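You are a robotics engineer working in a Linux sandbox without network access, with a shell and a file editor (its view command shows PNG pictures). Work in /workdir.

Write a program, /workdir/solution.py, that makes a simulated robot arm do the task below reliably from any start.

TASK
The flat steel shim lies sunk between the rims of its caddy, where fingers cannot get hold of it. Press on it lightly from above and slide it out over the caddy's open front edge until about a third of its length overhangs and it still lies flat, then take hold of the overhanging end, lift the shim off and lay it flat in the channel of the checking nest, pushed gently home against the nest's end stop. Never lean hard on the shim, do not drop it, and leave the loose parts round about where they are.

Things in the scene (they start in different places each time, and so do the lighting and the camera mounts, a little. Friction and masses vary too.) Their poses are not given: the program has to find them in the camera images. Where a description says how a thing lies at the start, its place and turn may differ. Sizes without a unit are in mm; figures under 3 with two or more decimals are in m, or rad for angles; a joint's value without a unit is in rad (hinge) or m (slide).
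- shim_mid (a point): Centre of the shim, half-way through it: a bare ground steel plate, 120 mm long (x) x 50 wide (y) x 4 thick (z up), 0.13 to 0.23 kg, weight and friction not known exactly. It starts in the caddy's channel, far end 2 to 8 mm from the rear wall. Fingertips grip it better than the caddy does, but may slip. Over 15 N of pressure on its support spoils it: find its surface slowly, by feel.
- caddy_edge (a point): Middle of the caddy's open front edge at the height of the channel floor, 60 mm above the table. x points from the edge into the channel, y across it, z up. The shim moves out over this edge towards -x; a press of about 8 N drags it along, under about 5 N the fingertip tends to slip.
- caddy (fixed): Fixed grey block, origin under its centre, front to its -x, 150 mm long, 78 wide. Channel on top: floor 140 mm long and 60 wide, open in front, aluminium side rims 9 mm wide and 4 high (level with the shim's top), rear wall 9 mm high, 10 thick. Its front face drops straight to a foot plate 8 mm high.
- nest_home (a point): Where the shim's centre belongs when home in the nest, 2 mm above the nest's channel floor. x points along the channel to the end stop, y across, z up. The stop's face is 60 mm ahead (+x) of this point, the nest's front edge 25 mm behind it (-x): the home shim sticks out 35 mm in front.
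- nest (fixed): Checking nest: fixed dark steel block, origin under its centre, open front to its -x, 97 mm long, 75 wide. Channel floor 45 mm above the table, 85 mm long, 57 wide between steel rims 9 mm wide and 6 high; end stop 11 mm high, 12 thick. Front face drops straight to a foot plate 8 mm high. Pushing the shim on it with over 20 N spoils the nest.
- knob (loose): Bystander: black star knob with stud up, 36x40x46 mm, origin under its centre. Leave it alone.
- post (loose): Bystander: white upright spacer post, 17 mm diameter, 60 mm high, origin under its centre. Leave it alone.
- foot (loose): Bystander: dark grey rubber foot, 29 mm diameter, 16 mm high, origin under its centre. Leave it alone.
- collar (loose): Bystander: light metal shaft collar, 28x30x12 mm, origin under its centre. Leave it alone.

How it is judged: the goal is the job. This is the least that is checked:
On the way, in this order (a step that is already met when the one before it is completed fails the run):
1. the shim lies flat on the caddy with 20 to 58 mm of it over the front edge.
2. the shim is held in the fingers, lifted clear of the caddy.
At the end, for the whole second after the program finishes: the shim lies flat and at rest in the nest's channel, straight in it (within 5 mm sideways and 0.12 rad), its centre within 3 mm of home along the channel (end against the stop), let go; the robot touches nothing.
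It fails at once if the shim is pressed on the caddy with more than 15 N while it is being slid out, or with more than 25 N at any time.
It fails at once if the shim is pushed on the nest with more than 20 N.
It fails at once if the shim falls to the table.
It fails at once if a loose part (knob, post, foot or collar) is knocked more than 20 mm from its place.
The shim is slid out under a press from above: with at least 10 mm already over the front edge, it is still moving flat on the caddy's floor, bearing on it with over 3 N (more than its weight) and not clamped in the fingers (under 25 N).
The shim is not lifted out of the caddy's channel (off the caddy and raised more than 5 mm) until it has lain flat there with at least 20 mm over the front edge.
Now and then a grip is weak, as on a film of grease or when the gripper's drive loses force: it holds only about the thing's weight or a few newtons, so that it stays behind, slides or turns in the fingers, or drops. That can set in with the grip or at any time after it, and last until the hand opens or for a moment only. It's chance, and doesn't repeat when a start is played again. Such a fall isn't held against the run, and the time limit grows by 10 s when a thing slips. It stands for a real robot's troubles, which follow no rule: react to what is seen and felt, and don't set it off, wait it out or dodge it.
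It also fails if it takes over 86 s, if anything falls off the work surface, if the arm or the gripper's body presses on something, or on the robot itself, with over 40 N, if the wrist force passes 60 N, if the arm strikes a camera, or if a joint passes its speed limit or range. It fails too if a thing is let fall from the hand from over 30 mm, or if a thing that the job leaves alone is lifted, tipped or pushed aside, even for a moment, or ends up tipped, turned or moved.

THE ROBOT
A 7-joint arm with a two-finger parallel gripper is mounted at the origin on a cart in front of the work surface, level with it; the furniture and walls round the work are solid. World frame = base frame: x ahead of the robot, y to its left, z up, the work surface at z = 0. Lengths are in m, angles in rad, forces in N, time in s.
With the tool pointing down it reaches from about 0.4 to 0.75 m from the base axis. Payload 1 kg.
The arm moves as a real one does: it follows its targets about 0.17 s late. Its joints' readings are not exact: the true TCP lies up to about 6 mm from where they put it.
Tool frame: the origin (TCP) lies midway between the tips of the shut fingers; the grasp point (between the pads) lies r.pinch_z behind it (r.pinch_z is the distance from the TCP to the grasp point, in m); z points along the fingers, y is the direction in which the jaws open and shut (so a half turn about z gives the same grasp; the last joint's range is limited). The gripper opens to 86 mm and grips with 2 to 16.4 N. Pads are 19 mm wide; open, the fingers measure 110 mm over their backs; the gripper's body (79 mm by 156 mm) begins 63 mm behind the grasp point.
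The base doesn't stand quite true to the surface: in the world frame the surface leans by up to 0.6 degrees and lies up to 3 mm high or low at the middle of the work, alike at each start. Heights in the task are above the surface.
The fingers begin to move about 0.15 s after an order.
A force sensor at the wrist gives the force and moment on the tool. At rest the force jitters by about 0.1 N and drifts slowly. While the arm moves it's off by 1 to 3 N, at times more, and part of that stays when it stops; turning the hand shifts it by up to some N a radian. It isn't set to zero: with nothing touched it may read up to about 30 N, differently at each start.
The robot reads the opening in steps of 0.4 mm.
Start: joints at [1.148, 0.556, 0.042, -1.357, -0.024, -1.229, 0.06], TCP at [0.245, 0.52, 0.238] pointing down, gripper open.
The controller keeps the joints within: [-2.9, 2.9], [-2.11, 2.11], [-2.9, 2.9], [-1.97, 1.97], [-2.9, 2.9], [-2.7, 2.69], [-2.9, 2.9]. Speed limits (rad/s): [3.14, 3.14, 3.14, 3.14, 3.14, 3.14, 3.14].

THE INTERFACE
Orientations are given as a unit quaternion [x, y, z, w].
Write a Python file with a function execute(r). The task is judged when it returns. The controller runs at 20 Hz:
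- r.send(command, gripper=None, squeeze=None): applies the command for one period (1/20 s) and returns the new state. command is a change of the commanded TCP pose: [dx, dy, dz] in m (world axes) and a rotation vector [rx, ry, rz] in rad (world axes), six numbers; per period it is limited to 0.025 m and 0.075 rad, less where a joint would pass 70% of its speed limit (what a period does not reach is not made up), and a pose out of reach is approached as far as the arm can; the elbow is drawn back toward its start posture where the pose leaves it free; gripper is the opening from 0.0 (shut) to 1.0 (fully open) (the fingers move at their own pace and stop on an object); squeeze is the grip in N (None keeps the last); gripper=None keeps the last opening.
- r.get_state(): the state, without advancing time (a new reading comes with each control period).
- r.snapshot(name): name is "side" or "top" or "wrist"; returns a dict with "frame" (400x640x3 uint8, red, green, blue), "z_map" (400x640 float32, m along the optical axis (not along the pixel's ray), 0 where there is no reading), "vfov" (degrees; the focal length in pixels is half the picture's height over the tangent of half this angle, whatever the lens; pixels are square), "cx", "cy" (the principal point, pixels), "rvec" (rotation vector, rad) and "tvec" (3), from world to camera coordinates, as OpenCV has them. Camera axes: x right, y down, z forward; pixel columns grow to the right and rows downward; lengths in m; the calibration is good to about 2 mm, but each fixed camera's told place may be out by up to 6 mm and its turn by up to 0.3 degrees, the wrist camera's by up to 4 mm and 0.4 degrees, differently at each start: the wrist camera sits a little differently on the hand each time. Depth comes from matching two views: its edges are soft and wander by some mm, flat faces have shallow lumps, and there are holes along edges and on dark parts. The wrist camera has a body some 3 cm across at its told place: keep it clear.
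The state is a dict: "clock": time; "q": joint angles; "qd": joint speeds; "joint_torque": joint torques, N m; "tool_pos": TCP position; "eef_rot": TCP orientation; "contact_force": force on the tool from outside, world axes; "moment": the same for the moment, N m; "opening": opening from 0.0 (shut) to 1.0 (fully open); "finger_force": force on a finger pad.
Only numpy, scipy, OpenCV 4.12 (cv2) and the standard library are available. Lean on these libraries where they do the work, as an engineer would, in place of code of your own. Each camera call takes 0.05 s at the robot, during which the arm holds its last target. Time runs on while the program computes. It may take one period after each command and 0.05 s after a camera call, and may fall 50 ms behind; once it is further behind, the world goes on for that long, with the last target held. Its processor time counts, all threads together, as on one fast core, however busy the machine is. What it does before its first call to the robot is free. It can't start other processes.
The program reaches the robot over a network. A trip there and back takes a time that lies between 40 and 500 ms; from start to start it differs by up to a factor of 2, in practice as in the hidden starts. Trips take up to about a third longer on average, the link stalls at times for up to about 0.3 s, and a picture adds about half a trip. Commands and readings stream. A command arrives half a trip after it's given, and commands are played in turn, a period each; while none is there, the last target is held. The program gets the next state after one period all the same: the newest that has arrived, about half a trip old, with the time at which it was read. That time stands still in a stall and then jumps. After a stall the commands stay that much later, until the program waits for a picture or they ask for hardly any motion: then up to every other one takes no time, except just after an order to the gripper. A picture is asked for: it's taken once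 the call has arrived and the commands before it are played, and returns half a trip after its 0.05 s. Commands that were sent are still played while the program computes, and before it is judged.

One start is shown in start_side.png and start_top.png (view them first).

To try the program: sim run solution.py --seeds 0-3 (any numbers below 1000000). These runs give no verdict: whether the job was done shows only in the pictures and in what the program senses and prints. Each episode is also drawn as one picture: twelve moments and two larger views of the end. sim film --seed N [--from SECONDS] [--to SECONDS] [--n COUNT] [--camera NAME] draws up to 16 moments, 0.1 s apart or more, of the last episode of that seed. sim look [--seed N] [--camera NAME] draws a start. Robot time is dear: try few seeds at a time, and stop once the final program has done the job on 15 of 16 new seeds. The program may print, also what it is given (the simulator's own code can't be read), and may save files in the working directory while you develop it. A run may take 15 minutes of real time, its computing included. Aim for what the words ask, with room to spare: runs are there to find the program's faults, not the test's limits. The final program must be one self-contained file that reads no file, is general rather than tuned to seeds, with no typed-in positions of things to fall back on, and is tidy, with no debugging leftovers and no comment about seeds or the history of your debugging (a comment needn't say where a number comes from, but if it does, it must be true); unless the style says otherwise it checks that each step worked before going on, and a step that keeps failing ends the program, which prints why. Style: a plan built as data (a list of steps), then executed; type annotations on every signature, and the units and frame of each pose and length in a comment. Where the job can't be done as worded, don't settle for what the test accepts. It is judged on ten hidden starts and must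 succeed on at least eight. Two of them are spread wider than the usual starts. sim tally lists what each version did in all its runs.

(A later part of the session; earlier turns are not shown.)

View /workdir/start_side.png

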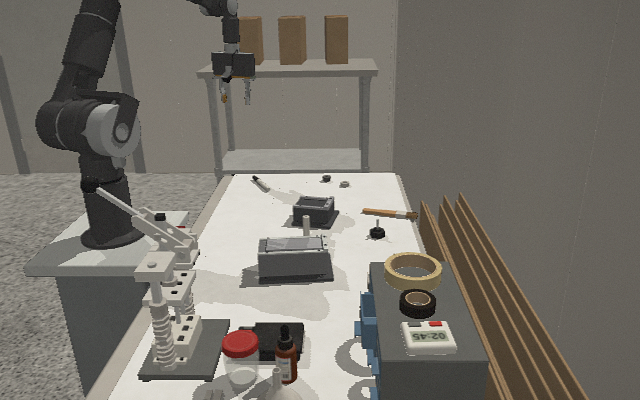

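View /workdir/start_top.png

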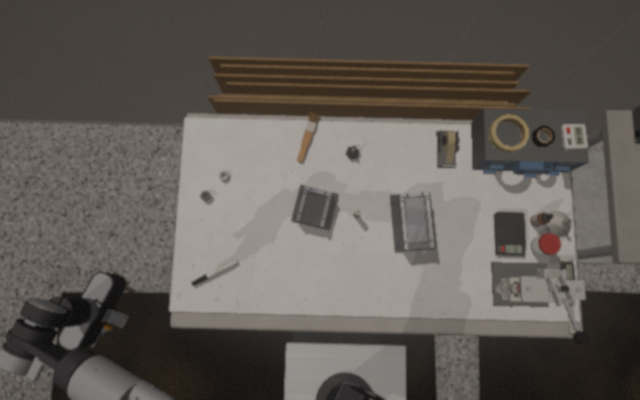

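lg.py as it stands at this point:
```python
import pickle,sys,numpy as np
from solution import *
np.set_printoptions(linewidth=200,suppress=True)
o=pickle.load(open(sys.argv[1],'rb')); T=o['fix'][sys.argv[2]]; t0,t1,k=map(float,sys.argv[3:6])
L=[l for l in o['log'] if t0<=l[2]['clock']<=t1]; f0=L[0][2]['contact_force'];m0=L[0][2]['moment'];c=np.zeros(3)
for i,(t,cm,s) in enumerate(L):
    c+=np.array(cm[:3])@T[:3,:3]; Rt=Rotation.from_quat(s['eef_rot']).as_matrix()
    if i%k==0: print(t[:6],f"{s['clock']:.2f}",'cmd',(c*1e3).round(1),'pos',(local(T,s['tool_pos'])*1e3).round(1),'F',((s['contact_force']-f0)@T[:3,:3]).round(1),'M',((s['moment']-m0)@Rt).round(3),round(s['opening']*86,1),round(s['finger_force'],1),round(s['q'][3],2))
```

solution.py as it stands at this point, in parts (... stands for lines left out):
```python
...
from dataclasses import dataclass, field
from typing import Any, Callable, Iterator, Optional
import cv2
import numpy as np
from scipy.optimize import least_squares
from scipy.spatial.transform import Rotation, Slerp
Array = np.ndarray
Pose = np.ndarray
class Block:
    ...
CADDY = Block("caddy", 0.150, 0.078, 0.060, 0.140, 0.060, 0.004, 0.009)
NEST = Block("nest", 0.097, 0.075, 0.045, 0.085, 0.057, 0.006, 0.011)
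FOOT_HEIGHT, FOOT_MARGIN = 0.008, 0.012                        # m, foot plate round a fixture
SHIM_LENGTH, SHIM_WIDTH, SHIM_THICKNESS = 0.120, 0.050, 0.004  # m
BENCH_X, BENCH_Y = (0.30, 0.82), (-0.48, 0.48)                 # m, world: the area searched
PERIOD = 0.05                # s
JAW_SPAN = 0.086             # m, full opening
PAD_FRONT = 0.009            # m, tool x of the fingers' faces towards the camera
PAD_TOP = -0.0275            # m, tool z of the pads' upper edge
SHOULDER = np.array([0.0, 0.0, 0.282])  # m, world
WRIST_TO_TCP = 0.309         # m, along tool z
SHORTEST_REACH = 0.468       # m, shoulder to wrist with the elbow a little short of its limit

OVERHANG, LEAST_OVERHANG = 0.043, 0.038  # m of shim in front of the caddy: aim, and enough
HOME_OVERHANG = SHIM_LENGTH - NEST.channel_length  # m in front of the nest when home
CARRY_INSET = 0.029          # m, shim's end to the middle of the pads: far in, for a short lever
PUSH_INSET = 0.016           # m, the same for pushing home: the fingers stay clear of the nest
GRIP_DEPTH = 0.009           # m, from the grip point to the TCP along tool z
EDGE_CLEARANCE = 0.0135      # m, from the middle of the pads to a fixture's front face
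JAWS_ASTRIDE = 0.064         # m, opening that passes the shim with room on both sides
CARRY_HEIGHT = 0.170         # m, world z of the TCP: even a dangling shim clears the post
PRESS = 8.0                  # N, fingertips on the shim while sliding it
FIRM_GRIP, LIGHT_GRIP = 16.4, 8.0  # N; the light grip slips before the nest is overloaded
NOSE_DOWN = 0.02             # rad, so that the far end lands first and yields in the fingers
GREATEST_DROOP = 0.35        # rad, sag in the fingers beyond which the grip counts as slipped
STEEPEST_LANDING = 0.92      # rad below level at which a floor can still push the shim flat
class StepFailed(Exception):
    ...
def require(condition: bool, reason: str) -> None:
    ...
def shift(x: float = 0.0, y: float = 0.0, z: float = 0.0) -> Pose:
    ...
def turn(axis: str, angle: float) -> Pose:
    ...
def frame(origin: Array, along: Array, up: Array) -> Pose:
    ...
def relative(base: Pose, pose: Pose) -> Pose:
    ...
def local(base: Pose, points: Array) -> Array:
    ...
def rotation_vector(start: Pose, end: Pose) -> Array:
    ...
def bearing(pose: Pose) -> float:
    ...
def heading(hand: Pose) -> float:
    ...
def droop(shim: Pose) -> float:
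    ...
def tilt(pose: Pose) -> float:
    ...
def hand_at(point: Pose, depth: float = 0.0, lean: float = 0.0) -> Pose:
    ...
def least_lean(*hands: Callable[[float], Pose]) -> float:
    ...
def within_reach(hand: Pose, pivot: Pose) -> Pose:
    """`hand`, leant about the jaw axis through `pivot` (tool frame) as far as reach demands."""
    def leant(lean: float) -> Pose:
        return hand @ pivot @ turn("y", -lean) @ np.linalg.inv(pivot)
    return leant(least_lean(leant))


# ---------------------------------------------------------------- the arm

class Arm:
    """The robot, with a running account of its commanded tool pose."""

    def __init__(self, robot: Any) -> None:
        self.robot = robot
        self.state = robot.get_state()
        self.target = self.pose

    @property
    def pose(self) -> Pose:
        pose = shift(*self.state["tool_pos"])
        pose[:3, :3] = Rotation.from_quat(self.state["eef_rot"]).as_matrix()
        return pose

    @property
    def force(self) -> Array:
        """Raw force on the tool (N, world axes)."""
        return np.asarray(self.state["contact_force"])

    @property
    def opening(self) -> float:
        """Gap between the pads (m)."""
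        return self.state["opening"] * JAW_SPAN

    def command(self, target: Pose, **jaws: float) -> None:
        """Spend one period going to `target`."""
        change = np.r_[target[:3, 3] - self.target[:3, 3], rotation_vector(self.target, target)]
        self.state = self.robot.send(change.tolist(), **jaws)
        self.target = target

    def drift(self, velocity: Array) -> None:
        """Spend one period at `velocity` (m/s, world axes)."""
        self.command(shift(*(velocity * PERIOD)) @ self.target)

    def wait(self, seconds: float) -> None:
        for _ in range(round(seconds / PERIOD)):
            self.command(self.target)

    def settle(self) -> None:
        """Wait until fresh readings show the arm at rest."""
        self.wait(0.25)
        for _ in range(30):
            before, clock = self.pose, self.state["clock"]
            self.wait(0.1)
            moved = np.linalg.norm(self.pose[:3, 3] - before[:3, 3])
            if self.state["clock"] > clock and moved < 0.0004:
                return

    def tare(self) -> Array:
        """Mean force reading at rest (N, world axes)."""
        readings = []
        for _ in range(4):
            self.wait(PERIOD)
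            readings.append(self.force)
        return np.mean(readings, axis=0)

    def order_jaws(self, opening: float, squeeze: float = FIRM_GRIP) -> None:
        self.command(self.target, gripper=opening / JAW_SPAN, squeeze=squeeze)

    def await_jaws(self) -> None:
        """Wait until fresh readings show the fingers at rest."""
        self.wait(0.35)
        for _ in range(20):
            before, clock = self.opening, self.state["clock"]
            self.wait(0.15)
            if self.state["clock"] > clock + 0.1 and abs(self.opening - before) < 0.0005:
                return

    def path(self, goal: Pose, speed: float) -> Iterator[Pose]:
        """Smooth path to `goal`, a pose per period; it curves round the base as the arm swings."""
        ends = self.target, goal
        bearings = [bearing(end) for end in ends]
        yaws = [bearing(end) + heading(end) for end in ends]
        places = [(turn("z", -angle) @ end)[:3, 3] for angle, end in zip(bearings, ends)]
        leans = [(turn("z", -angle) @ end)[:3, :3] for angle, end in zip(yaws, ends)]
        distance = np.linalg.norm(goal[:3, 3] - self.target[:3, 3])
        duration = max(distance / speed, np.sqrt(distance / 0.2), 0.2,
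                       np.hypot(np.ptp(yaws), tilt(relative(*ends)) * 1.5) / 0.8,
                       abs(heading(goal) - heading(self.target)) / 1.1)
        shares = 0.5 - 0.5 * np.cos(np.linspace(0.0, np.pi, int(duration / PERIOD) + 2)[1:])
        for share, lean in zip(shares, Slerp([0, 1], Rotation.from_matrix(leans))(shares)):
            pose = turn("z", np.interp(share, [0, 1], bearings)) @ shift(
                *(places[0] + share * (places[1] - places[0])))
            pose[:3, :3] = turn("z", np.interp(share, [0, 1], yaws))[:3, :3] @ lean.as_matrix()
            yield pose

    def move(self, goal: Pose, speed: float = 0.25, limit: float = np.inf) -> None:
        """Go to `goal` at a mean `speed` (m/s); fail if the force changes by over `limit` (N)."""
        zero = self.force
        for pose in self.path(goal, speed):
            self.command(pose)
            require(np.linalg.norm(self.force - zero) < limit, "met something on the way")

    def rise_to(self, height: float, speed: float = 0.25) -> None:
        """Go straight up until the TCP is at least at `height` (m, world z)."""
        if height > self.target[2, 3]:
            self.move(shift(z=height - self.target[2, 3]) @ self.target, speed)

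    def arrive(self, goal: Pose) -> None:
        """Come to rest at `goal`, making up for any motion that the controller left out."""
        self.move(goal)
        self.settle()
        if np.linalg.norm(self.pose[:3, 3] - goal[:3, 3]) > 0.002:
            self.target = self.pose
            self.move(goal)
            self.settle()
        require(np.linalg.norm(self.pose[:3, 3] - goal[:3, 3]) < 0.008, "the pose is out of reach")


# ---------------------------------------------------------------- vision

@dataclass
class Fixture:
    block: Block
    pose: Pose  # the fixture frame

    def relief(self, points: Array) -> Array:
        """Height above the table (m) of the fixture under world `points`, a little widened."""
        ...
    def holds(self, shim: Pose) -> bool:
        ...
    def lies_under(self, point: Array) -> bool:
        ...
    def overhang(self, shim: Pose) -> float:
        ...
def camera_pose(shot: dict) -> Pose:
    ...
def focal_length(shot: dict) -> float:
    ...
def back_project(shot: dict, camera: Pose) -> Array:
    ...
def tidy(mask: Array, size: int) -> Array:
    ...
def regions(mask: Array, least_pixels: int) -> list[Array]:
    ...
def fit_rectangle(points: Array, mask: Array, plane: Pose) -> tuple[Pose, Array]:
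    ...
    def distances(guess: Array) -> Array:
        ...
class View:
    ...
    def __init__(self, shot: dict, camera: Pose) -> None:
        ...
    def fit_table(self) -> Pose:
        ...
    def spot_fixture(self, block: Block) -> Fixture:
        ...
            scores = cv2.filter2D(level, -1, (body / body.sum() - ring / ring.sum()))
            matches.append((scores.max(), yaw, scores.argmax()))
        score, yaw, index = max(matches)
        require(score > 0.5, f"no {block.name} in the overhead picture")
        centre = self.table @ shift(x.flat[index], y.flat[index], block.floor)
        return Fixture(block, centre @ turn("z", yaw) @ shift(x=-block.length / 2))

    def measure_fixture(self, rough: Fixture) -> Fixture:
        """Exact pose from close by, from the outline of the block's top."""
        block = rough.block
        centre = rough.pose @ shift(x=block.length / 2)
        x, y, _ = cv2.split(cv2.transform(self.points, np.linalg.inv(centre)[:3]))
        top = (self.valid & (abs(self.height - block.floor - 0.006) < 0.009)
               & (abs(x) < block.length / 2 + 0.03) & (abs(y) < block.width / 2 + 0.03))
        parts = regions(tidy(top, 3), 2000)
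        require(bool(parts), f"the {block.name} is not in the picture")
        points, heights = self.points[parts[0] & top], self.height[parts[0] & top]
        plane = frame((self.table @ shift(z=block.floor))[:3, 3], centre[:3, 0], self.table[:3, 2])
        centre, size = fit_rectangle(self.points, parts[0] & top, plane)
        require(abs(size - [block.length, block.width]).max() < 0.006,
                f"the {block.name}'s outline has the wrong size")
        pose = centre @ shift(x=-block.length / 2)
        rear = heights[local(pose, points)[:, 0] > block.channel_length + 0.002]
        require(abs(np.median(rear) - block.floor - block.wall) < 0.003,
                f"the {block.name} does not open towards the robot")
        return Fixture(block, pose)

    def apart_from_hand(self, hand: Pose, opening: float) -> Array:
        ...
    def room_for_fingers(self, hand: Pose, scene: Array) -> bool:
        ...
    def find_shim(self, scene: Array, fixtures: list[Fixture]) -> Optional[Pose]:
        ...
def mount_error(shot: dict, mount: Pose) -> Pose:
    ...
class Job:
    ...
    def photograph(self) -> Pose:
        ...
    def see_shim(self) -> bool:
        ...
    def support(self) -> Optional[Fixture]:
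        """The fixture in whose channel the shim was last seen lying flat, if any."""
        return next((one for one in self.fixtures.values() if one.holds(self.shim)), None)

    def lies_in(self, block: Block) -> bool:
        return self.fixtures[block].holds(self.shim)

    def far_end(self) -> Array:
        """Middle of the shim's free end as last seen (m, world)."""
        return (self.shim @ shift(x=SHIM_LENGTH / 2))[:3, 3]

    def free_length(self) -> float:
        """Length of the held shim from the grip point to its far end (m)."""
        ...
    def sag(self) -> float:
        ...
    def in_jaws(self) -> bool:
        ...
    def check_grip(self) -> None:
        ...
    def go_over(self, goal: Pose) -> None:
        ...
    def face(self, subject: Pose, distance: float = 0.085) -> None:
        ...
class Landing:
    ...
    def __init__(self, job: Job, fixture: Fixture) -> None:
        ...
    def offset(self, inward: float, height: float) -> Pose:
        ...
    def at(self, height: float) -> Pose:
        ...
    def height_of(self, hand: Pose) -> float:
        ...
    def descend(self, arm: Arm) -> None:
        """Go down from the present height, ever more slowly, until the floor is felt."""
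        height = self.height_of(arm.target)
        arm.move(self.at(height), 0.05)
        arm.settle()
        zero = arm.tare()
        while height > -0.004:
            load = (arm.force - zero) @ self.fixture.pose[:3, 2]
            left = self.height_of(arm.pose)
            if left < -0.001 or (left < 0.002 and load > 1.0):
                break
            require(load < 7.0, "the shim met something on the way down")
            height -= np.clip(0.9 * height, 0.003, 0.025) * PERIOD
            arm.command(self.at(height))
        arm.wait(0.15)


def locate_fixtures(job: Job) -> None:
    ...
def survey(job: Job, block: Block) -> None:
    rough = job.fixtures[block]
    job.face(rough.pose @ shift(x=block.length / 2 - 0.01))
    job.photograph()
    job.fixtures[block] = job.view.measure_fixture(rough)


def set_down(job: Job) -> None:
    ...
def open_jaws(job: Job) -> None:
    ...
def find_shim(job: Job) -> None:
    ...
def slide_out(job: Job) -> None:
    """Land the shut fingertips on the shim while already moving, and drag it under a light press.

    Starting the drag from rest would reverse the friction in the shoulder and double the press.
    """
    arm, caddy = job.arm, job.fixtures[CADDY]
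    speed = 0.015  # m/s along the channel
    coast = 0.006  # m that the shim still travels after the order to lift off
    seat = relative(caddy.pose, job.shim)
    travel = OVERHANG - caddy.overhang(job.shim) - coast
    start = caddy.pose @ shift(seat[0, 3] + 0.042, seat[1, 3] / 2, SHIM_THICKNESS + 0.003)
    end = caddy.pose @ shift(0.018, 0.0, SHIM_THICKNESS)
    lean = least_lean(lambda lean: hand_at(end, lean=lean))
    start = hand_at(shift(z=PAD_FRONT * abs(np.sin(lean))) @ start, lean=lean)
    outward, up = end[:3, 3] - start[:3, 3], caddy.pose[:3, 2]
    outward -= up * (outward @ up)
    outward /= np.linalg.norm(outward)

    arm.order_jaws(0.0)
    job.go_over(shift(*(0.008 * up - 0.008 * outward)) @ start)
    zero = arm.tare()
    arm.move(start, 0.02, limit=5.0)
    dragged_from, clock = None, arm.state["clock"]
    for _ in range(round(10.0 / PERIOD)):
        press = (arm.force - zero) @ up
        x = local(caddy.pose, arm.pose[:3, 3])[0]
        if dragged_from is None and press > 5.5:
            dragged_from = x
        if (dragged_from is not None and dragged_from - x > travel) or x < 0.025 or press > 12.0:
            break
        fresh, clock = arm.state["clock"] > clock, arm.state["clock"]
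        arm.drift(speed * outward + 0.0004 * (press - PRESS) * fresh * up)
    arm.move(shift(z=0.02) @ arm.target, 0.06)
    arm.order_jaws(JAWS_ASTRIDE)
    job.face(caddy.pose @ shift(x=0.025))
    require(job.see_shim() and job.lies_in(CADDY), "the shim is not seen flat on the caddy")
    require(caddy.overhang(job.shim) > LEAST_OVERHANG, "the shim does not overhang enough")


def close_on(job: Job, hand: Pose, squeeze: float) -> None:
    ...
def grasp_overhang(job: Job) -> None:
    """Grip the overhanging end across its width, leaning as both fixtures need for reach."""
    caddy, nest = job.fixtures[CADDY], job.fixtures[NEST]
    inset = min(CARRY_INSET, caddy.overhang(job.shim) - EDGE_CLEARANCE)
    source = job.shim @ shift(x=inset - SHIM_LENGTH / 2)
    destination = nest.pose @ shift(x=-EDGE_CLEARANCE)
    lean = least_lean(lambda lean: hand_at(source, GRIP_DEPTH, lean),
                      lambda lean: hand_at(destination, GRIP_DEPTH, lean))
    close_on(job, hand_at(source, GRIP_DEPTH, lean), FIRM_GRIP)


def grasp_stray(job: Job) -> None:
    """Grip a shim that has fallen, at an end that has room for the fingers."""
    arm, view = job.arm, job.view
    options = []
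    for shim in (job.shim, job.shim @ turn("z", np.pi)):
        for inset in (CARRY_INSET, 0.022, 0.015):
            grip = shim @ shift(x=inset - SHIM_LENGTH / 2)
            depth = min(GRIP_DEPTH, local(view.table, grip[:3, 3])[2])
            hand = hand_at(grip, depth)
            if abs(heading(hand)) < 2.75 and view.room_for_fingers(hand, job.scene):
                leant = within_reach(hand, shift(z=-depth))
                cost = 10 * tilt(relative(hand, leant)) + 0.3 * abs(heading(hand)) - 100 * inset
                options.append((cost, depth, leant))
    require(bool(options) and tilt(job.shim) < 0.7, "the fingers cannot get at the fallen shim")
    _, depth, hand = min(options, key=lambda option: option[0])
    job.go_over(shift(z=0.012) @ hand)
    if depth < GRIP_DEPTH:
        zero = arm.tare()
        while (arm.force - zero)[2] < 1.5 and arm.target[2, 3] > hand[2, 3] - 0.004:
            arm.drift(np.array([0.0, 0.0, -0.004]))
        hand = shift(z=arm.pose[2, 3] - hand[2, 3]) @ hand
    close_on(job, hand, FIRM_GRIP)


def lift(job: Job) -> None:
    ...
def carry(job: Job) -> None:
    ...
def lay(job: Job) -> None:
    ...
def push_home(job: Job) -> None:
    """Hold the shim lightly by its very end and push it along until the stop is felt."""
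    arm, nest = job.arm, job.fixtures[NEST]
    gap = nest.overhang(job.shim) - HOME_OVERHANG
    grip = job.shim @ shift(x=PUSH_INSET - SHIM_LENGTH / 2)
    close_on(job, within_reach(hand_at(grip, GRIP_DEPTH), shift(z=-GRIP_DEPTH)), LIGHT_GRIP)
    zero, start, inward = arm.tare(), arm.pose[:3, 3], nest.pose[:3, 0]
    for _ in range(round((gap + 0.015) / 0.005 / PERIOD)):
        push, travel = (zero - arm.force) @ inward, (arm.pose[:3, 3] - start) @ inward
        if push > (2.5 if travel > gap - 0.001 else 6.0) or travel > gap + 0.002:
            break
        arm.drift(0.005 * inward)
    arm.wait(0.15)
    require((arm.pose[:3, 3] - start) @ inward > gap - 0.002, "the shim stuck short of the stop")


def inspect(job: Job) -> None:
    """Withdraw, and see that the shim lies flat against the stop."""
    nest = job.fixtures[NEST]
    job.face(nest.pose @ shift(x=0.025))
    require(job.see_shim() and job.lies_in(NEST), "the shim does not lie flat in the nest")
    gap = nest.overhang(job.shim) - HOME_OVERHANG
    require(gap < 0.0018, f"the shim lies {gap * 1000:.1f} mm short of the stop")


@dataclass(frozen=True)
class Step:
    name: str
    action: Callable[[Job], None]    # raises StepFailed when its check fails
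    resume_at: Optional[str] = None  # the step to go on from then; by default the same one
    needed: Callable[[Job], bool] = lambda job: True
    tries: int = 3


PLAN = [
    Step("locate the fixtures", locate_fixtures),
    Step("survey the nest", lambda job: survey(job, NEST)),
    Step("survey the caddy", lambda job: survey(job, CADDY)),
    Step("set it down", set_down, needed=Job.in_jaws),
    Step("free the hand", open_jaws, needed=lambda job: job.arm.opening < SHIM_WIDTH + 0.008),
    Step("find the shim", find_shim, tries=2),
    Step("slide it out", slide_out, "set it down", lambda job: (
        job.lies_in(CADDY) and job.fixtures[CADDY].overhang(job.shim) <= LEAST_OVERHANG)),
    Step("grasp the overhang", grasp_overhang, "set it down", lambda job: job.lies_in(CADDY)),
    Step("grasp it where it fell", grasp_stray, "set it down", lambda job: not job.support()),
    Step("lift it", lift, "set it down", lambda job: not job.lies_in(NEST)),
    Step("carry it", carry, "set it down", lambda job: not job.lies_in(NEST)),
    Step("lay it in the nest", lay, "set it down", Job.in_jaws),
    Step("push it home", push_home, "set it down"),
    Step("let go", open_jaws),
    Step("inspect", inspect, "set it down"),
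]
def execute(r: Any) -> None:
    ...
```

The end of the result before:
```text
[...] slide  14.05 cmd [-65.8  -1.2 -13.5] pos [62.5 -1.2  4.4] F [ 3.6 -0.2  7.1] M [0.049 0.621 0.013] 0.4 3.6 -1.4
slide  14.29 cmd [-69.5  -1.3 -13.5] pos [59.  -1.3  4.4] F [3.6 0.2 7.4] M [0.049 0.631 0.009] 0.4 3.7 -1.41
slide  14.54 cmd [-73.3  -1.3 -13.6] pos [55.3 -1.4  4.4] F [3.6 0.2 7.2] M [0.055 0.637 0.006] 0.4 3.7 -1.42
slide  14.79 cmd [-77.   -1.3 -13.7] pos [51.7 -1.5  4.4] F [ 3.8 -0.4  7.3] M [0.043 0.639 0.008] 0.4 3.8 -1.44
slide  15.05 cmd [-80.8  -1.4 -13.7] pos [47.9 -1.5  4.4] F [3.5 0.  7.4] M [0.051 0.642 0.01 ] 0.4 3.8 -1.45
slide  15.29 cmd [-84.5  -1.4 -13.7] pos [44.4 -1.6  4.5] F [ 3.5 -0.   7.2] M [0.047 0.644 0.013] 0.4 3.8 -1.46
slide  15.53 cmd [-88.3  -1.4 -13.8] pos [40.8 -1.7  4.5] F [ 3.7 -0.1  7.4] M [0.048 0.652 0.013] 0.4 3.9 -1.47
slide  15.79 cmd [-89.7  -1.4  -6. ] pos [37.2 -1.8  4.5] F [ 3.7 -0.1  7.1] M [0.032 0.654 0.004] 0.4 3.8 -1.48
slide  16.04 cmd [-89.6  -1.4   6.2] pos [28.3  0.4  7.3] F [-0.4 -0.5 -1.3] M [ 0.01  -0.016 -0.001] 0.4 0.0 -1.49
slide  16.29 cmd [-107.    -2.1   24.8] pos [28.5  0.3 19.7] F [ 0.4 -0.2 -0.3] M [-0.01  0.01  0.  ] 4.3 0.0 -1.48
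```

```bash
cd /workdir; cat > ed.py <<'E'
s=open('/workdir/solution.py').read()
def rep(a,b):
    global s
    assert s.count(a)==1,(s.count(a),a)
    s=s.replace(a,b)
def between(a,b,new):
    global s
    i=s.index(a); j=s.index(b,i); s=s[:i]+new+s[j:]
def save(): open('/workdir/solution.py','w').write(s)
E
python3 - <<'E'
exec(open('ed.py').read())
rep("        self.target = self.pose\n\n    @property","        self.target = self.pose\n        self.arrivals = 0\n\n    @property")
between("    def arrive(","\n\n# -----",'''    def arrive(self, goal: Pose) -> None:
        """Come to rest at `goal`, and correct the account by the running mean of what is missed."""
        self.move(goal)
        self.settle()
        self.arrivals += 1
        miss = self.pose[:3, 3] - goal[:3, 3]
        share = 1.0 if np.linalg.norm(miss) > 0.005 else 1.0 / self.arrivals
        twist = Rotation.from_rotvec(share * rotation_vector(goal, self.pose))
        self.target = shift(*(goal[:3, 3] + share * miss))
        self.target[:3, :3] = twist.as_matrix() @ goal[:3, :3]
        if share * np.linalg.norm(miss) > 0.0015:
            self.move(goal)
            self.settle()
        require(np.linalg.norm(self.pose[:3, 3] - goal[:3, 3]) < 0.008, "the pose is out of reach")
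''')
rep("def order_jaws(self, opening: float, squeeze: float = FIRM_GRIP)","def order_jaws(self, opening: float, squeeze: Optional[float] = None)")
rep("**jaws: float","**jaws: Optional[float]")
rep("    arm.order_jaws(0.0)\n","    arm.order_jaws(0.0, FIRM_GRIP)\n")
rep("load > 1.0","load > 0.7")
between("    for _ in range(round((gap + 0.015)","\n\ndef inspect",'''    for _ in range(round((gap + 0.015) / 0.004 / PERIOD)):
        push, travel = (zero - arm.force) @ inward, (arm.pose[:3, 3] - start) @ inward
        if push > (2.5 if travel > gap - 0.002 else 6.0) or travel > gap + 0.002:
            break
        arm.drift(0.004 * inward)
    arm.wait(0.15)
    travel, strain = (arm.pose[:3, 3] - start) @ inward, (arm.target - arm.pose)[:3, 3] @ inward
    arm.move(shift(*(-0.6 * max(strain, 0.0) * inward)) @ arm.target)  # or it springs on opening
    require(travel > gap - 0.003, "the shim stuck short of the stop")
''')
save()
E
cat > cap.py <<'E'
exec(open('/workdir/harness.py').read())
def test(job):
    a=job.arm
    for sq in (16.4,14,12,11,10,9,8,7,6,5):
        a.order_jaws(0.,sq); a.wait(.35); job.see_shim(); print(' sq',sq,round(np.degrees(job.sag()),1),end=';')
        if sq==16.4: s0=job.sag()
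        if job.sag()-s0>.1: break
    print()
    raise S.StepFailed('capacity test over')
_lift=S.lift; cnt=[0]
def lift2(job):
    _lift(job); cnt[0]+=1
    if cnt[0]==1: S.GRIP_DEPTH=0.014
    if cnt[0]==2: S.GRIP_DEPTH=0.002
    try: test(job)
    finally: pass
S.PLAN=[dataclasses.replace(s,action=lift2) if s.name=='lift it' else s for s in S.PLAN]
E
sim run cap.py --seeds 1,4
```

```text
seed 1: ran (44.3 s, 0.14 s of it while the program computed)
  peaks (forces smoothed over 0.04 s; joint_speed as a share of its limit): {'wrist_N': 8.52, 'joint_speed': 0.3}
  printed:
    [  0.0] locate the fixtures  dF [0 0 0] [0 0 0]
    [  3.6] survey the nest      dF [-1.6 -0.5 -1.4] [0.9 1.9 2.7] [415.4, 213.3, 48.4, 0.5, -0.5, -3.4]
    [  6.0] survey the caddy     dF [-1.7 -1.7 -1.3] [2.4 1.3 1.3] [541.1, -173.8, 62.6, 0.0, -0.5, 15.2]
    [  6.2] find the shim        dF [0. 0. 0.] [0. 0. 0.] caddy [71.1, 1.7, 2.0, -0.0, 0.0, -0.7]
    [ 16.7] slide it out         dF [-1.4 -2.  -1.8] [4.2 1.3 8. ] caddy [18.7, 0.4, 2.1, -0.0, 0.0, -0.4]
    [ 19.7] grasp the overhang   dF [-0.6 -0.7 -1.4] [0.5 0.8 1.7]
     sq 16.4 -2.1; sq 14 -2.1; sq 12 -2.1; sq 11 11.0;
    [ 23.4] lift it              dF [-0.5 -1.2 -3.1] [0.3 0.2 0.2] held [30.7, -0.0, -2.4, -180.0, -11.0, -0.2]
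    23.4 s: 'lift it' failed: capacity test over
    [ 27.9] set it down          dF [-0.7 -0.7 -0.9] [1.6 0.7 1.2] caddy [17.0, 0.3, 16.2, 0.0, 13.8, -0.3]
    [ 28.6] free the hand        dF [-0.1 -0.4  0. ] [0.8 0.1 0.8]
    [ 28.8] find the shim        dF [0. 0. 0.] [0. 0. 0.] caddy [19.0, 0.1, 2.1, 0.0, 0.0, -0.0]
    [ 30.2] grasp the overhang   dF [-0.6 -0.2 -0.4] [0.7 0.5 0.5]
     sq 16.4 -2.1; sq 14 -2.1; sq 12 10.7;
    [ 33.4] lift it              dF [-0.6 -0.9 -3.1] [0.8 0.2 0. ] held [32.1, -0.1, -7.2, 180.0, -10.7, -0.2]
    33.4 s: 'lift it' failed: capacity test over
    [ 37.8] set it down          dF [-0.7 -0.8 -0.6] [1.1 0.7 2. ] caddy [18.6, -0.1, 15.9, -0.0, 13.6, 0.1]
    [ 38.5] free the hand        dF [-0.1 -0.  -0.1] [0.4 0.3 0.6]
    [ 38.7] find the shim        dF [0. 0. 0.] [0. 0. 0.] caddy [17.3, 0.1, 2.1, 0.0, 0.0, -0.0]
    [ 41.8] grasp the overhang   dF [-1.1 -0.5 -1. ] [0.4 1.2 0.9]
    [ 42.9] lift it              dF [-0.2 -1.8 -1.8] [1.7 0.2 0.5] held [32.8, -0.1, -11.6, 180.0, -0.0, -0.1]
    42.9 s: 'lift it' failed: the shim has stayed behind
    Giving up: 'lift it' failed 3 times.
    /workdir/d/r237512.pkl
seed 4: ran (51.55 s, 0.3 s of it while the program computed)
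  peaks (forces smoothed over 0.04 s; joint_speed as a share of its limit): {'wrist_N': 8.77, 'joint_speed': 0.26}
  printed:
    [  0.0] locate the fixtures  dF [0 0 0] [0 0 0]
    [  5.7] survey the nest      dF [-1.2 -0.7 -2.6] [1.6 2.5 1.5] [496.7, -175.4, 47.6, 0.2, -0.5, -11.4]
    [  8.1] survey the caddy     dF [-1.8 -1.8 -1.9] [1.7 2.1 1. ] [497.2, 149.4, 63.5, 0.5, -0.4, -14.4]
    [  8.2] find the shim        dF [0. 0. 0.] [0. 0. 0.] caddy [74.7, 2.5, 2.0, -0.0, 0.0, -0.5]
    [ 17.6] slide it out         dF [-2.2 -2.2 -0.9] [3.4 1.  8.7] caddy [15.3, 4.0, 2.1, -0.1, 0.0, -1.1]
    [ 20.6] grasp the overhang   dF [-0.8 -1.1 -1.7] [0.4 0.4 1.5]
     sq 16.4 0.5; sq 14 0.5; sq 12 0.5; sq 11 0.5; sq 10 0.5; sq 9 0.5; sq 8 14.0;
    [ 26.1] lift it              dF [-0.7 -0.  -2.8] [0.7 0.7 0.2] held [29.4, -0.1, -1.3, -180.0, -14.0, -0.3]
    26.1 s: 'lift it' failed: capacity test over
    [ 30.2] set it down          dF [-0.8 -0.9 -0.5] [0.5 0.6 1.3] caddy [14.0, 3.9, 16.4, -0.1, 14.0, -0.9]
    [ 30.8] free the hand        dF [-0.2 -0.4 -0.2] [0.2 0.  0.7]
    [ 31.0] find the shim        dF [0. 0. 0.] [0. 0. 0.] caddy [18.3, -0.3, 2.1, -0.0, 0.0, 0.0]
    [ 32.2] grasp the overhang   dF [-0.2 -0.7 -0.2] [0.4 0.  0.5]
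     sq 16.4 0.6; sq 14 0.6; sq 12 0.5; sq 11 13.5;
    [ 36.0] lift it              dF [-0.3 -0.4 -2.6] [1.  0.6 0.1] held [30.6, -0.0, -5.7, 180.0, -13.5, -0.3]
    36.0 s: 'lift it' failed: capacity test over
    [ 40.8] set it down          dF [-0.6 -0.5 -0.7] [0.3 0.5 0.5] caddy [17.5, 0.0, 15.8, -0.0, 13.4, 0.3]
    [ 41.5] free the hand        dF [-0.5 -0.2 -0.4] [0.2 0.2 1.5]
    [ 41.7] find the shim        dF [0. 0. 0.] [0. 0. 0.] caddy [15.8, -0.1, 2.1, -0.0, 0.0, -0.1]
    [ 44.8] grasp the overhang   dF [-0.9 -0.7 -0.9] [0.7 0.6 0.5]
     sq 16.4 0.7; sq 14 0.7; sq 12 0.7; sq 11 0.7; sq 10 0.7; sq 9 0.7; sq 8 13.8;
    [ 50.2] lift it              dF [-0.7 -0.8 -1.8] [0.5 0.1 0.2] held [29.7, 0.0, 6.1, 180.0, -13.8, -0.2]
    50.2 s: 'lift it' failed: capacity test over
    Giving up: 'lift it' failed 3 times.
    /workdir/d/r237707.pkl
seed 1 drawn, picture: /workdir/pics/film_27_1.png
seed 4 drawn, picture: /workdir/pics/film_27_4.png
2 run
```

```bash
cd /workdir; python3 lg.py d/r237512.pkl caddy 40.8 43 2; python3 - <<'E'
import pickle,numpy as np
from solution import *
o=pickle.load(open('d/r236615.pkl','rb'))
tag,n,s,st=[x for x in o['shots'] if x[0]=='survey the nest'][0]
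H=camera_pose(s)@np.linalg.inv(o['told']); v=View(s,H@o['mount']); sc=v.apart_from_hand(H,.086)
p=local(o['fix']['nest'],v.points[sc&(v.height>.037)]); p=p[(p[:,0]<-.005)&(abs(p[:,1])<.04)]
print(len(p),np.percentile(p,[0,2,50,98,100],axis=0)*1e3)
E
```

```text
grasp  40.82 cmd [-0.   0.  -0.1] pos [-13.9  -0.5   4.8] F [0. 0. 0.] M [0. 0. 0.] 63.9 0.0 -1.57
grasp  40.91 cmd [-0.   0.  -0.1] pos [-14.1  -0.5   2.6] F [0.  0.1 0.3] M [-0.002  0.01  -0.002] 63.9 0.0 -1.58
grasp  41.01 cmd [-0.   0.  -0.1] pos [-14.1  -0.2   0.9] F [ 0.2  0.1 -0.1] M [-0.004 -0.005  0.004] 63.9 0.0 -1.58
grasp  41.11 cmd [-0.   0.  -0.1] pos [-13.6   0.5   0.2] F [-0.1 -0.  -0.1] M [ 0.001  0.005 -0.01 ] 63.9 0.0 -1.58
grasp  41.21 cmd [-0.   0.  -0.1] pos [-13.6   0.3   0.1] F [-0.2 -0.4 -0. ] M [-0.01  -0.004 -0.   ] 63.9 0.0 -1.58
grasp  41.31 cmd [-0.   0.  -0.1] pos [-13.5   0.6  -0. ] F [ 0.2 -0.2 -0. ] M [ 0.004  0.002 -0.008] 63.9 0.0 -1.58
grasp  41.41 cmd [-0.   0.  -0.1] pos [-13.4   0.7  -0.1] F [-0.1  0.   0.1] M [0.009 0.009 0.001] 63.9 0.0 -1.58
grasp  41.51 cmd [-0.   0.  -0.1] pos [-13.7   0.2  -0.1] F [-0.2 -0.1  0.1] M [-0.     0.004 -0.005] 63.9 0.0 -1.58
grasp  41.61 cmd [-0.   0.  -0.1] pos [-14.   -0.   -0.1] F [-0.2  0.1  0.1] M [-0.003  0.006 -0.01 ] 51.3 0.0 -1.58
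grasp  41.71 cmd [-0.   0.  -0.1] pos [-14.    0.   -0.1] F [-0.1  0.3  0.1] M [ 0.034  0.008 -0.015] 49.8 16.4 -1.58
grasp  41.81 cmd [-0.   0.  -0.1] pos [-14.    0.   -0.1] F [-0.2  0.5  0.3] M [ 0.034  0.014 -0.019] 49.8 12.7 -1.58
lift i 41.91 cmd [0.  0.  0.3] pos [-14.    0.   -0.1] F [-0.2  0.4  0.3] M [ 0.06   0.021 -0.019] 50.2 11.1 -1.58
lift i 42.02 cmd [0.  0.  1.6] pos [-14.    0.   -0.1] F [-0.5  0.3  0.5] M [ 0.014 -0.03  -0.022] 50.2 11.1 -1.58
lift i 42.11 cmd [0.  0.  3.7] pos [-14.    0.   -0.1] F [-0.5  0.2  0.7] M [ 0.001 -0.045 -0.015] 50.2 11.1 -1.58
lift i 42.21 cmd [0.1 0.  6.3] pos [-14.    0.   -0.1] F [-0.4  0.2  0.6] M [-0.005 -0.046 -0.023] 50.2 11.1 -1.58
lift i 42.31 cmd [0.1 0.  9.3] pos [-14.3   0.3  -0.1] F [ 1.2 -0.7  0.2] M [-0.104  0.146  0.009] 50.2 11.1 -1.58
lift i 42.41 cmd [ 0.1  0.  12.4] pos [-16.4   1.8   0.5] F [-0.3  0.  -1.6] M [-0.031  0.036  0.004] 49.8 11.1 -1.58
lift i 42.51 cmd [ 0.1  0.  15.4] pos [-16.5   0.8   4.8] F [ 0.4 -1.6  0.5] M [-0.1   -0.003 -0.057] 40.4 0.0 -1.58
lift i 42.61 cmd [ 0.2  0.  18.1] pos [-16.2   1.5   8.7] F [-0.3  0.4 -0.3] M [ 0.047  0.01  -0.004] 7.9 0.0 -1.58
lift i 42.71 cmd [ 0.2  0.  20.1] pos [-15.3   0.6  12.8] F [-0.3 -0.1  0.2] M [-0.017 -0.015 -0.004] 1.1 0.0 -1.57
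lift i 42.81 cmd [ 0.2  0.  21.4] pos [-14.7   0.2  16.2] F [ 0.  -0.3 -0.4] M [0.002 0.    0.007] 0.4 0.0 -1.57
lift i 42.91 cmd [ 0.2  0.  21.9] pos [-14.1   0.3  18.7] F [-0.3 -0.  -0.4] M [ 0.005 -0.001  0.   ] 0.4 0.0 -1.57
476 [[-220.51685576  -39.99066915   -7.7698687 ]
 [-164.15630652  -31.00505452   -6.58408991]
 [ -48.48148742   -9.60044066   12.93289524]
 [ -43.92181783   -1.5826033    43.87848918]
 [ -13.80275106    8.50593679  119.24518295]]
```

```bash
cd /workdir; python3 - <<'E'
exec(open('ed.py').read())
rep('''OVERHANG, LEAST_OVERHANG = 0.043, 0.038  # m of shim in front of the caddy: aim, and enough
''','''OVERHANG = 0.044             # m of shim in front of the caddy, where there is room for it
''')
rep("CARRY_INSET = 0.029 ","CARRY_INSET = 0.032 ")
rep('''    pose: Pose  # the fixture frame
''','''    pose: Pose           # the fixture frame
    room: float = np.inf  # m by which a shim may overhang and stay clear of the loose parts
''')
rep('''        return Fixture(block, pose)
''','''        in_front = tidy(scene & (abs(self.height - block.floor - 0.005) < 0.015) & (abs(y) < 0.034)
                        & (abs(x + block.length / 2 + 0.055) < 0.035), 3) & scene
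        if in_front.sum() < 30:
            return Fixture(block, pose)
        nearest = -np.percentile(local(pose, self.points[in_front])[:, 0], 90)
        return Fixture(block, pose, max(nearest - 0.006, HOME_OVERHANG + 0.003))
''')
rep("def measure_fixture(self, rough: Fixture)","def measure_fixture(self, rough: Fixture, scene: Array)")
rep('''"""Exact pose from close by, from the outline of the block's top."""''','''"""Exact pose from the outline of the block's top among pixels `scene`, and its room."""''')
rep("top = (self.valid & (abs(self.height - block.floor - 0.006)","top = (scene & (abs(self.height - block.floor - 0.006)")
rep("measure_fixture(rough)","measure_fixture(rough, job.scene)")
rep('''    def far_end(self''','''    def left_to_slide(self) -> float:
        """How much further the shim should come out of the caddy (m)."""
        caddy = self.fixtures[CADDY]
        return min(OVERHANG, caddy.room) - caddy.overhang(self.shim)

    def sunk(self) -> bool:
        """Whether the shim lies too far inside the caddy for a good grip."""
        return self.lies_in(CADDY) and self.left_to_slide() > 0.006

    def far_end(self''')
rep("travel = OVERHANG - caddy.overhang(job.shim) - coast","travel = job.left_to_slide() - coast")
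rep('require(caddy.overhang(job.shim) > LEAST_OVERHANG,','require(not job.sunk(),')
rep('''lambda job: (
        job.lies_in(CADDY) and job.fixtures[CADDY].overhang(job.shim) <= LEAST_OVERHANG)),''','Job.sunk),')
rep("inset = min(CARRY_INSET, caddy.overhang(job.shim) - EDGE_CLEARANCE)","inset = min(CARRY_INSET, min(caddy.overhang(job.shim), nest.room) - EDGE_CLEARANCE)")
rep("for inset in (CARRY_INSET, 0.022, 0.015):","for inset in (min(CARRY_INSET, job.fixtures[NEST].room - EDGE_CLEARANCE), 0.022, 0.015):")
rep("seat[1, 3] / 2, SHIM","seat[1, 3], SHIM")
between("    outward, up = end[:3, 3]","\n    arm.order_jaws(0.0, FIRM","    inward, across, up = caddy.pose[:3, :3].T\n")
rep("0.008 * up - 0.008 * outward","0.008 * (up + inward)")
rep("        x = local(caddy.pose, arm.pose[:3, 3])[0]","        x, y, _ = local(caddy.pose, arm.pose[:3, 3])")
rep("arm.drift(speed * outward + 0.0004 * (press - PRESS) * fresh * up)","arm.drift(-speed * inward + fresh * (0.0004 * (press - PRESS) * up - 0.5 * y * across))")
save()
h=open('harness.py').read()
h=h.replace("""S.CADDY].pose)}\"""","""S.CADDY].pose)} room {[round(f.room,4) for f in job.fixtures.values()]}\"""")
open('harness.py','w').write(h)
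E
mk(){ cat > $1 <<E
exec(open('/workdir/harness.py').read())
def FAULT(w,k):
    k=dict(k)
    if not w.done and not w.weak and w.tag=='$2' and w.n==$3:
        w.weak=True; w.left=$5; k.update(squeeze=$4); print('   >> injected weak grip')
    elif w.weak:
        w.left-=1
        if k.get('gripper',0)>0: w.weak=False; w.done=True
        elif w.left==0: w.weak=False; w.done=True; k.update(squeeze=16.4)
    return k
E
}
mk fB.py 'carry it' 45 3.0 8; mk fD.py 'carry it' 45 4.0 -1; mk fC.py 'carry it' 45 2.0 -1
sim run fB.py --seeds 2; sim run fD.py --seeds 5; sim run fC.py --seeds 1
```

```text
seed 2: ran (63.27 s, 0.16 s of it while the program computed)
  peaks (forces smoothed over 0.04 s; joint_speed as a share of its limit): {'wrist_N': 11.06, 'joint_speed': 0.42}
  printed:
    [  0.0] locate the fixtures  dF [0 0 0] [0 0 0]
    [  4.8] survey the nest      dF [-2.2 -1.2 -2.6] [1.1 1.5 1.9] [500.7, -49.3, 47.8, 0.1, -0.6, -16.1] room [inf, np.float64(0.0387)]
    [  6.8] survey the caddy     dF [-2.  -2.4 -1.6] [0.7 0.9 0.8] [491.0, 191.4, 63.4, 0.3, -0.5, -14.7] room [inf, np.float64(0.0387)]
    [  7.0] find the shim        dF [0. 0. 0.] [0. 0. 0.] caddy [75.3, 0.2, 2.1, 0.0, -0.0, -0.1]
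    [ 16.6] slide it out         dF [-2.7 -1.7 -1.2] [3.3 1.4 8.3] caddy [12.2, 0.6, 2.3, 0.0, 0.0, 0.3]
    [ 19.9] grasp the overhang   dF [-1.1 -0.5 -1.4] [0.5 1.2 0.8]
    [ 21.2] lift it              dF [-0.4 -0.9 -1.2] [0.9 0.3 0. ] held [33.9, 0.0, -9.2, 179.9, -0.5, 0.0]
       >> injected weak grip
    [ 24.8] carry it             dF [-1.2 -1.5 -1. ] [1.8 0.8 2.8] held [33.9, 0.0, -9.3, 179.9, -0.4, 0.1]
    24.8 s: 'carry it' failed: the shim is not seen in the fingers
    [ 25.4] set it down          dF [ 0.  -0.2  0. ] [0.2 0.  0.5] caddy [12.8, 0.9, 109.2, 0.0, 0.3, 0.1]
    [ 26.0] free the hand        dF [-0.2 -0.2 -0. ] [0.2 0.1 1.7]
    [ 27.4] find the shim        dF [-1.  -0.8 -1.3] [0.6 0.6 1.3] nest [-82.4, 68.1, -42.9, -0.0, -0.1, 81.3]
    [ 35.2] grasp it where it fell dF [-1.9 -0.7 -0.6] [1.  1.6 8.7] nest [-82.4, 68.1, -42.9, -0.0, -0.1, 81.3]
    35.2 s: 'grasp it where it fell' failed: met something on the way
    [ 35.6] find the shim        dF [0. 0. 0.] [0. 0. 0.] nest [-83.6, 68.5, -42.0, -0.2, 0.1, -98.9]
    [ 42.2] grasp it where it fell dF [  0.   -2.4 -11.8] [4.5 0.2 0. ] nest [-83.6, 68.5, -42.0, -0.2, 0.1, -98.9]
    [ 43.5] lift it              dF [-1.6 -0.9 -6.8] [2.  0.8 0.5] held [34.6, 0.4, 1.6, 179.9, -4.6, 0.7]
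    [ 49.5] carry it             dF [-1.2 -2.  -1.7] [1.2 0.3 0.8] held [34.8, 0.4, 1.7, 179.8, -4.7, 0.6]
    [ 54.1] lay it in the nest   dF [-1.  -0.3 -0.6] [0.1 0.5 1.3] nest [21.4, -0.1, 2.3, -0.0, 0.0, 0.0]
    [ 59.6] push it home         dF [-4.3 -0.5 -1. ] [0.9 2.5 3.6]
    [ 60.3] let go               dF [-0.6 -3.4 -4.9] [7.3 0.1 0.5]
    [ 61.9] inspect              dF [-0.1 -0.4 -1. ] [1.8 1.  1.4] nest [24.3, 0.2, 2.2, 0.0, 0.0, 0.2]
    61.9 s: the shim is home in the nest.
    /workdir/d/r238860.pkl
seed 2 drawn, picture: /workdir/pics/film_28_2.png
1 run
seed 5: ran (55.3 s, 0.16 s of it while the program computed)
  peaks (forces smoothed over 0.04 s; joint_speed as a share of its limit): {'wrist_N': 17.79, 'joint_speed': 0.29}
  printed:
    [  0.0] locate the fixtures  dF [0 0 0] [0 0 0]
    [  3.7] survey the nest      dF [-2.4 -1.6 -1.4] [1.7 2.3 2.3] [500.9, 119.9, 48.9, 0.4, -0.6, -16.3] room [inf, inf]
    [  6.0] survey the caddy     dF [-1.5 -0.7 -1.6] [2.  2.4 1.3] [387.5, -216.3, 62.2, 0.0, -0.6, -8.0] room [inf, inf]
    [  6.2] find the shim        dF [0. 0. 0.] [0. 0. 0.] caddy [77.1, 1.1, 1.8, -0.0, -0.0, -0.2]
    [ 16.4] slide it out         dF [-1.4 -1.3 -1.2] [3.9 1.2 9. ] caddy [17.0, 2.0, 1.9, 0.0, 0.0, 0.1]
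    [ 19.6] grasp the overhang   dF [-1.3 -1.  -0.9] [0.8 0.7 1.8]
    [ 20.9] lift it              dF [-0.5 -1.  -2.4] [0.3 0.2 0.2] held [29.3, 0.0, -11.4, 179.9, 6.4, -0.1]
       >> injected weak grip
    [ 25.1] carry it             dF [-2.2 -1.3 -2. ] [1.1 1.3 0.7] held [-2.0, 0.0, 27.0, 177.7, -83.6, 2.4]
    25.1 s: 'carry it' failed: the shim has turned in the fingers
    [ 34.6] set it down          dF [-2.  -0.5 -1. ] [0.9 1.4 8.9] nest [-20.2, 1.8, 52.2, -155.8, 88.7, -155.8]
    34.6 s: 'set it down' failed: the shim met something on the way down
    [ 47.5] set it down          dF [ -2.   -1.4 -12.2] [4.  0.6 7.9] nest [25.7, -1.7, 10.9, -0.0, -1.6, -0.1]
    [ 48.2] free the hand        dF [-0.4 -0.8 -3.8] [2.  0.  0.2]
    [ 48.4] find the shim        dF [0. 0. 0.] [0. 0. 0.] nest [22.4, 0.2, 1.5, 0.0, 0.0, -0.0]
    [ 51.6] push it home         dF [-5.3 -0.6 -1.6] [0.7 3.6 0.5]
    [ 52.3] let go               dF [-0.1 -4.  -2.2] [6.5 0.  0.3]
    [ 53.9] inspect              dF [-1.2 -0.2 -1.1] [0.5 1.3 1.4] nest [24.3, 0.7, 1.9, -0.0, 0.0, 0.1]
    53.9 s: the shim is home in the nest.
    /workdir/d/r239388.pkl
seed 5 drawn, picture: /workdir/pics/film_29_5.png
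1 run
seed 1: ran (36.2 s, 0.27 s of it while the program computed)
  peaks (forces smoothed over 0.04 s; joint_speed as a share of its limit): {'wrist_N': 8.56, 'joint_speed': 0.3}
  printed:
    [  0.0] locate the fixtures  dF [0 0 0] [0 0 0]
    [  4.0] survey the nest      dF [-1.6 -0.5 -1.7] [2.5 1.6 1.7] [415.7, 213.1, 48.4, 0.5, -0.5, -3.3] room [inf, inf]
    [  6.6] survey the caddy     dF [-0.9 -1.6 -1.9] [1.5 1.  1.4] [541.1, -173.9, 62.6, 0.0, -0.5, 15.2] room [inf, inf]
    [  6.8] find the shim        dF [0. 0. 0.] [0. 0. 0.] caddy [71.1, 1.7, 2.0, 0.1, -0.0, -0.8]
    [ 16.5] slide it out         dF [-1.7 -1.6 -1.2] [4.  1.2 8.3] caddy [18.5, 0.9, 2.1, -0.0, 0.0, -0.7]
    [ 19.5] grasp the overhang   dF [-0.6 -0.4 -1.1] [0.8 0.8 1.5]
    [ 20.8] lift it              dF [-0.5 -0.4 -3.1] [0.8 0.7 0.1] held [32.1, -0.1, -10.0, -180.0, 2.1, -0.3]
       >> injected weak grip
    [ 25.2] carry it             dF [-1.  -0.9 -1.4] [1.6 1.9 3.3] held [32.2, -0.1, -10.1, -179.9, 2.1, -0.3]
    25.2 s: 'carry it' failed: the shim has left the fingers
    [ 26.0] free the hand        dF [-0.4 -0.1 -0.5] [0.4 0.4 0. ]
    [ 26.2] find the shim        dF [0. 0. 0.] [0. 0. 0.] nest [12.0, -120.1, -43.1, 0.0, 0.0, 8.6]
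    [ 32.1] grasp it where it fell dF [-1.3 -4.2 -0.7] [0.6 1.1 7. ] nest [12.0, -120.1, -43.1, 0.0, 0.0, 8.6]
    [ 33.2] lift it              dF [-2.3 -1.3 -5.7] [0.4 1.3 0.8] held [34.0, 119.8, 119.7, 179.6, 3.3, -8.8]
    33.2 s: 'lift it' failed: the shim has stayed behind
    [ 34.2] free the hand        dF [-0.3  0.  -0.9] [0.2 0.3 0. ]
    [ 34.4] find the shim        dF [0. 0. 0.] [0. 0. 0.] nest [10.0, -119.1, -42.7, -0.1, 0.0, 7.3]
    [ 34.4] grasp it where it fell dF [0 0 0] [0 0 0] nest [10.0, -119.1, -42.7, -0.1, 0.0, 7.3]
    34.4 s: 'grasp it where it fell' failed: the fingers cannot get at the fallen shim
    [ 34.6] find the shim        dF [0. 0. 0.] [0. 0. 0.] nest [10.0, -119.1, -42.7, -0.1, -0.0, 7.4]
    [ 34.6] grasp it where it fell dF [0 0 0] [0 0 0] nest [10.0, -119.1, -42.7, -0.1, -0.0, 7.4]
    34.6 s: 'grasp it where it fell' failed: the fingers cannot get at the fallen shim
    [ 34.8] find the shim        dF [0. 0. 0.] [0. 0. 0.] nest [10.1, -119.0, -42.7, -0.1, -0.0, 7.3]
    [ 34.8] grasp it where it fell dF [0 0 0] [0 0 0] nest [10.1, -119.0, -42.7, -0.1, -0.0, 7.3]
    34.8 s: 'grasp it where it fell' failed: the fingers cannot get at the fallen shim
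    Giving up: 'grasp it where it fell' failed 3 times.
    /workdir/d/r239888.pkl
seed 1 drawn, picture: /workdir/pics/film_30_1.png
1 run
```

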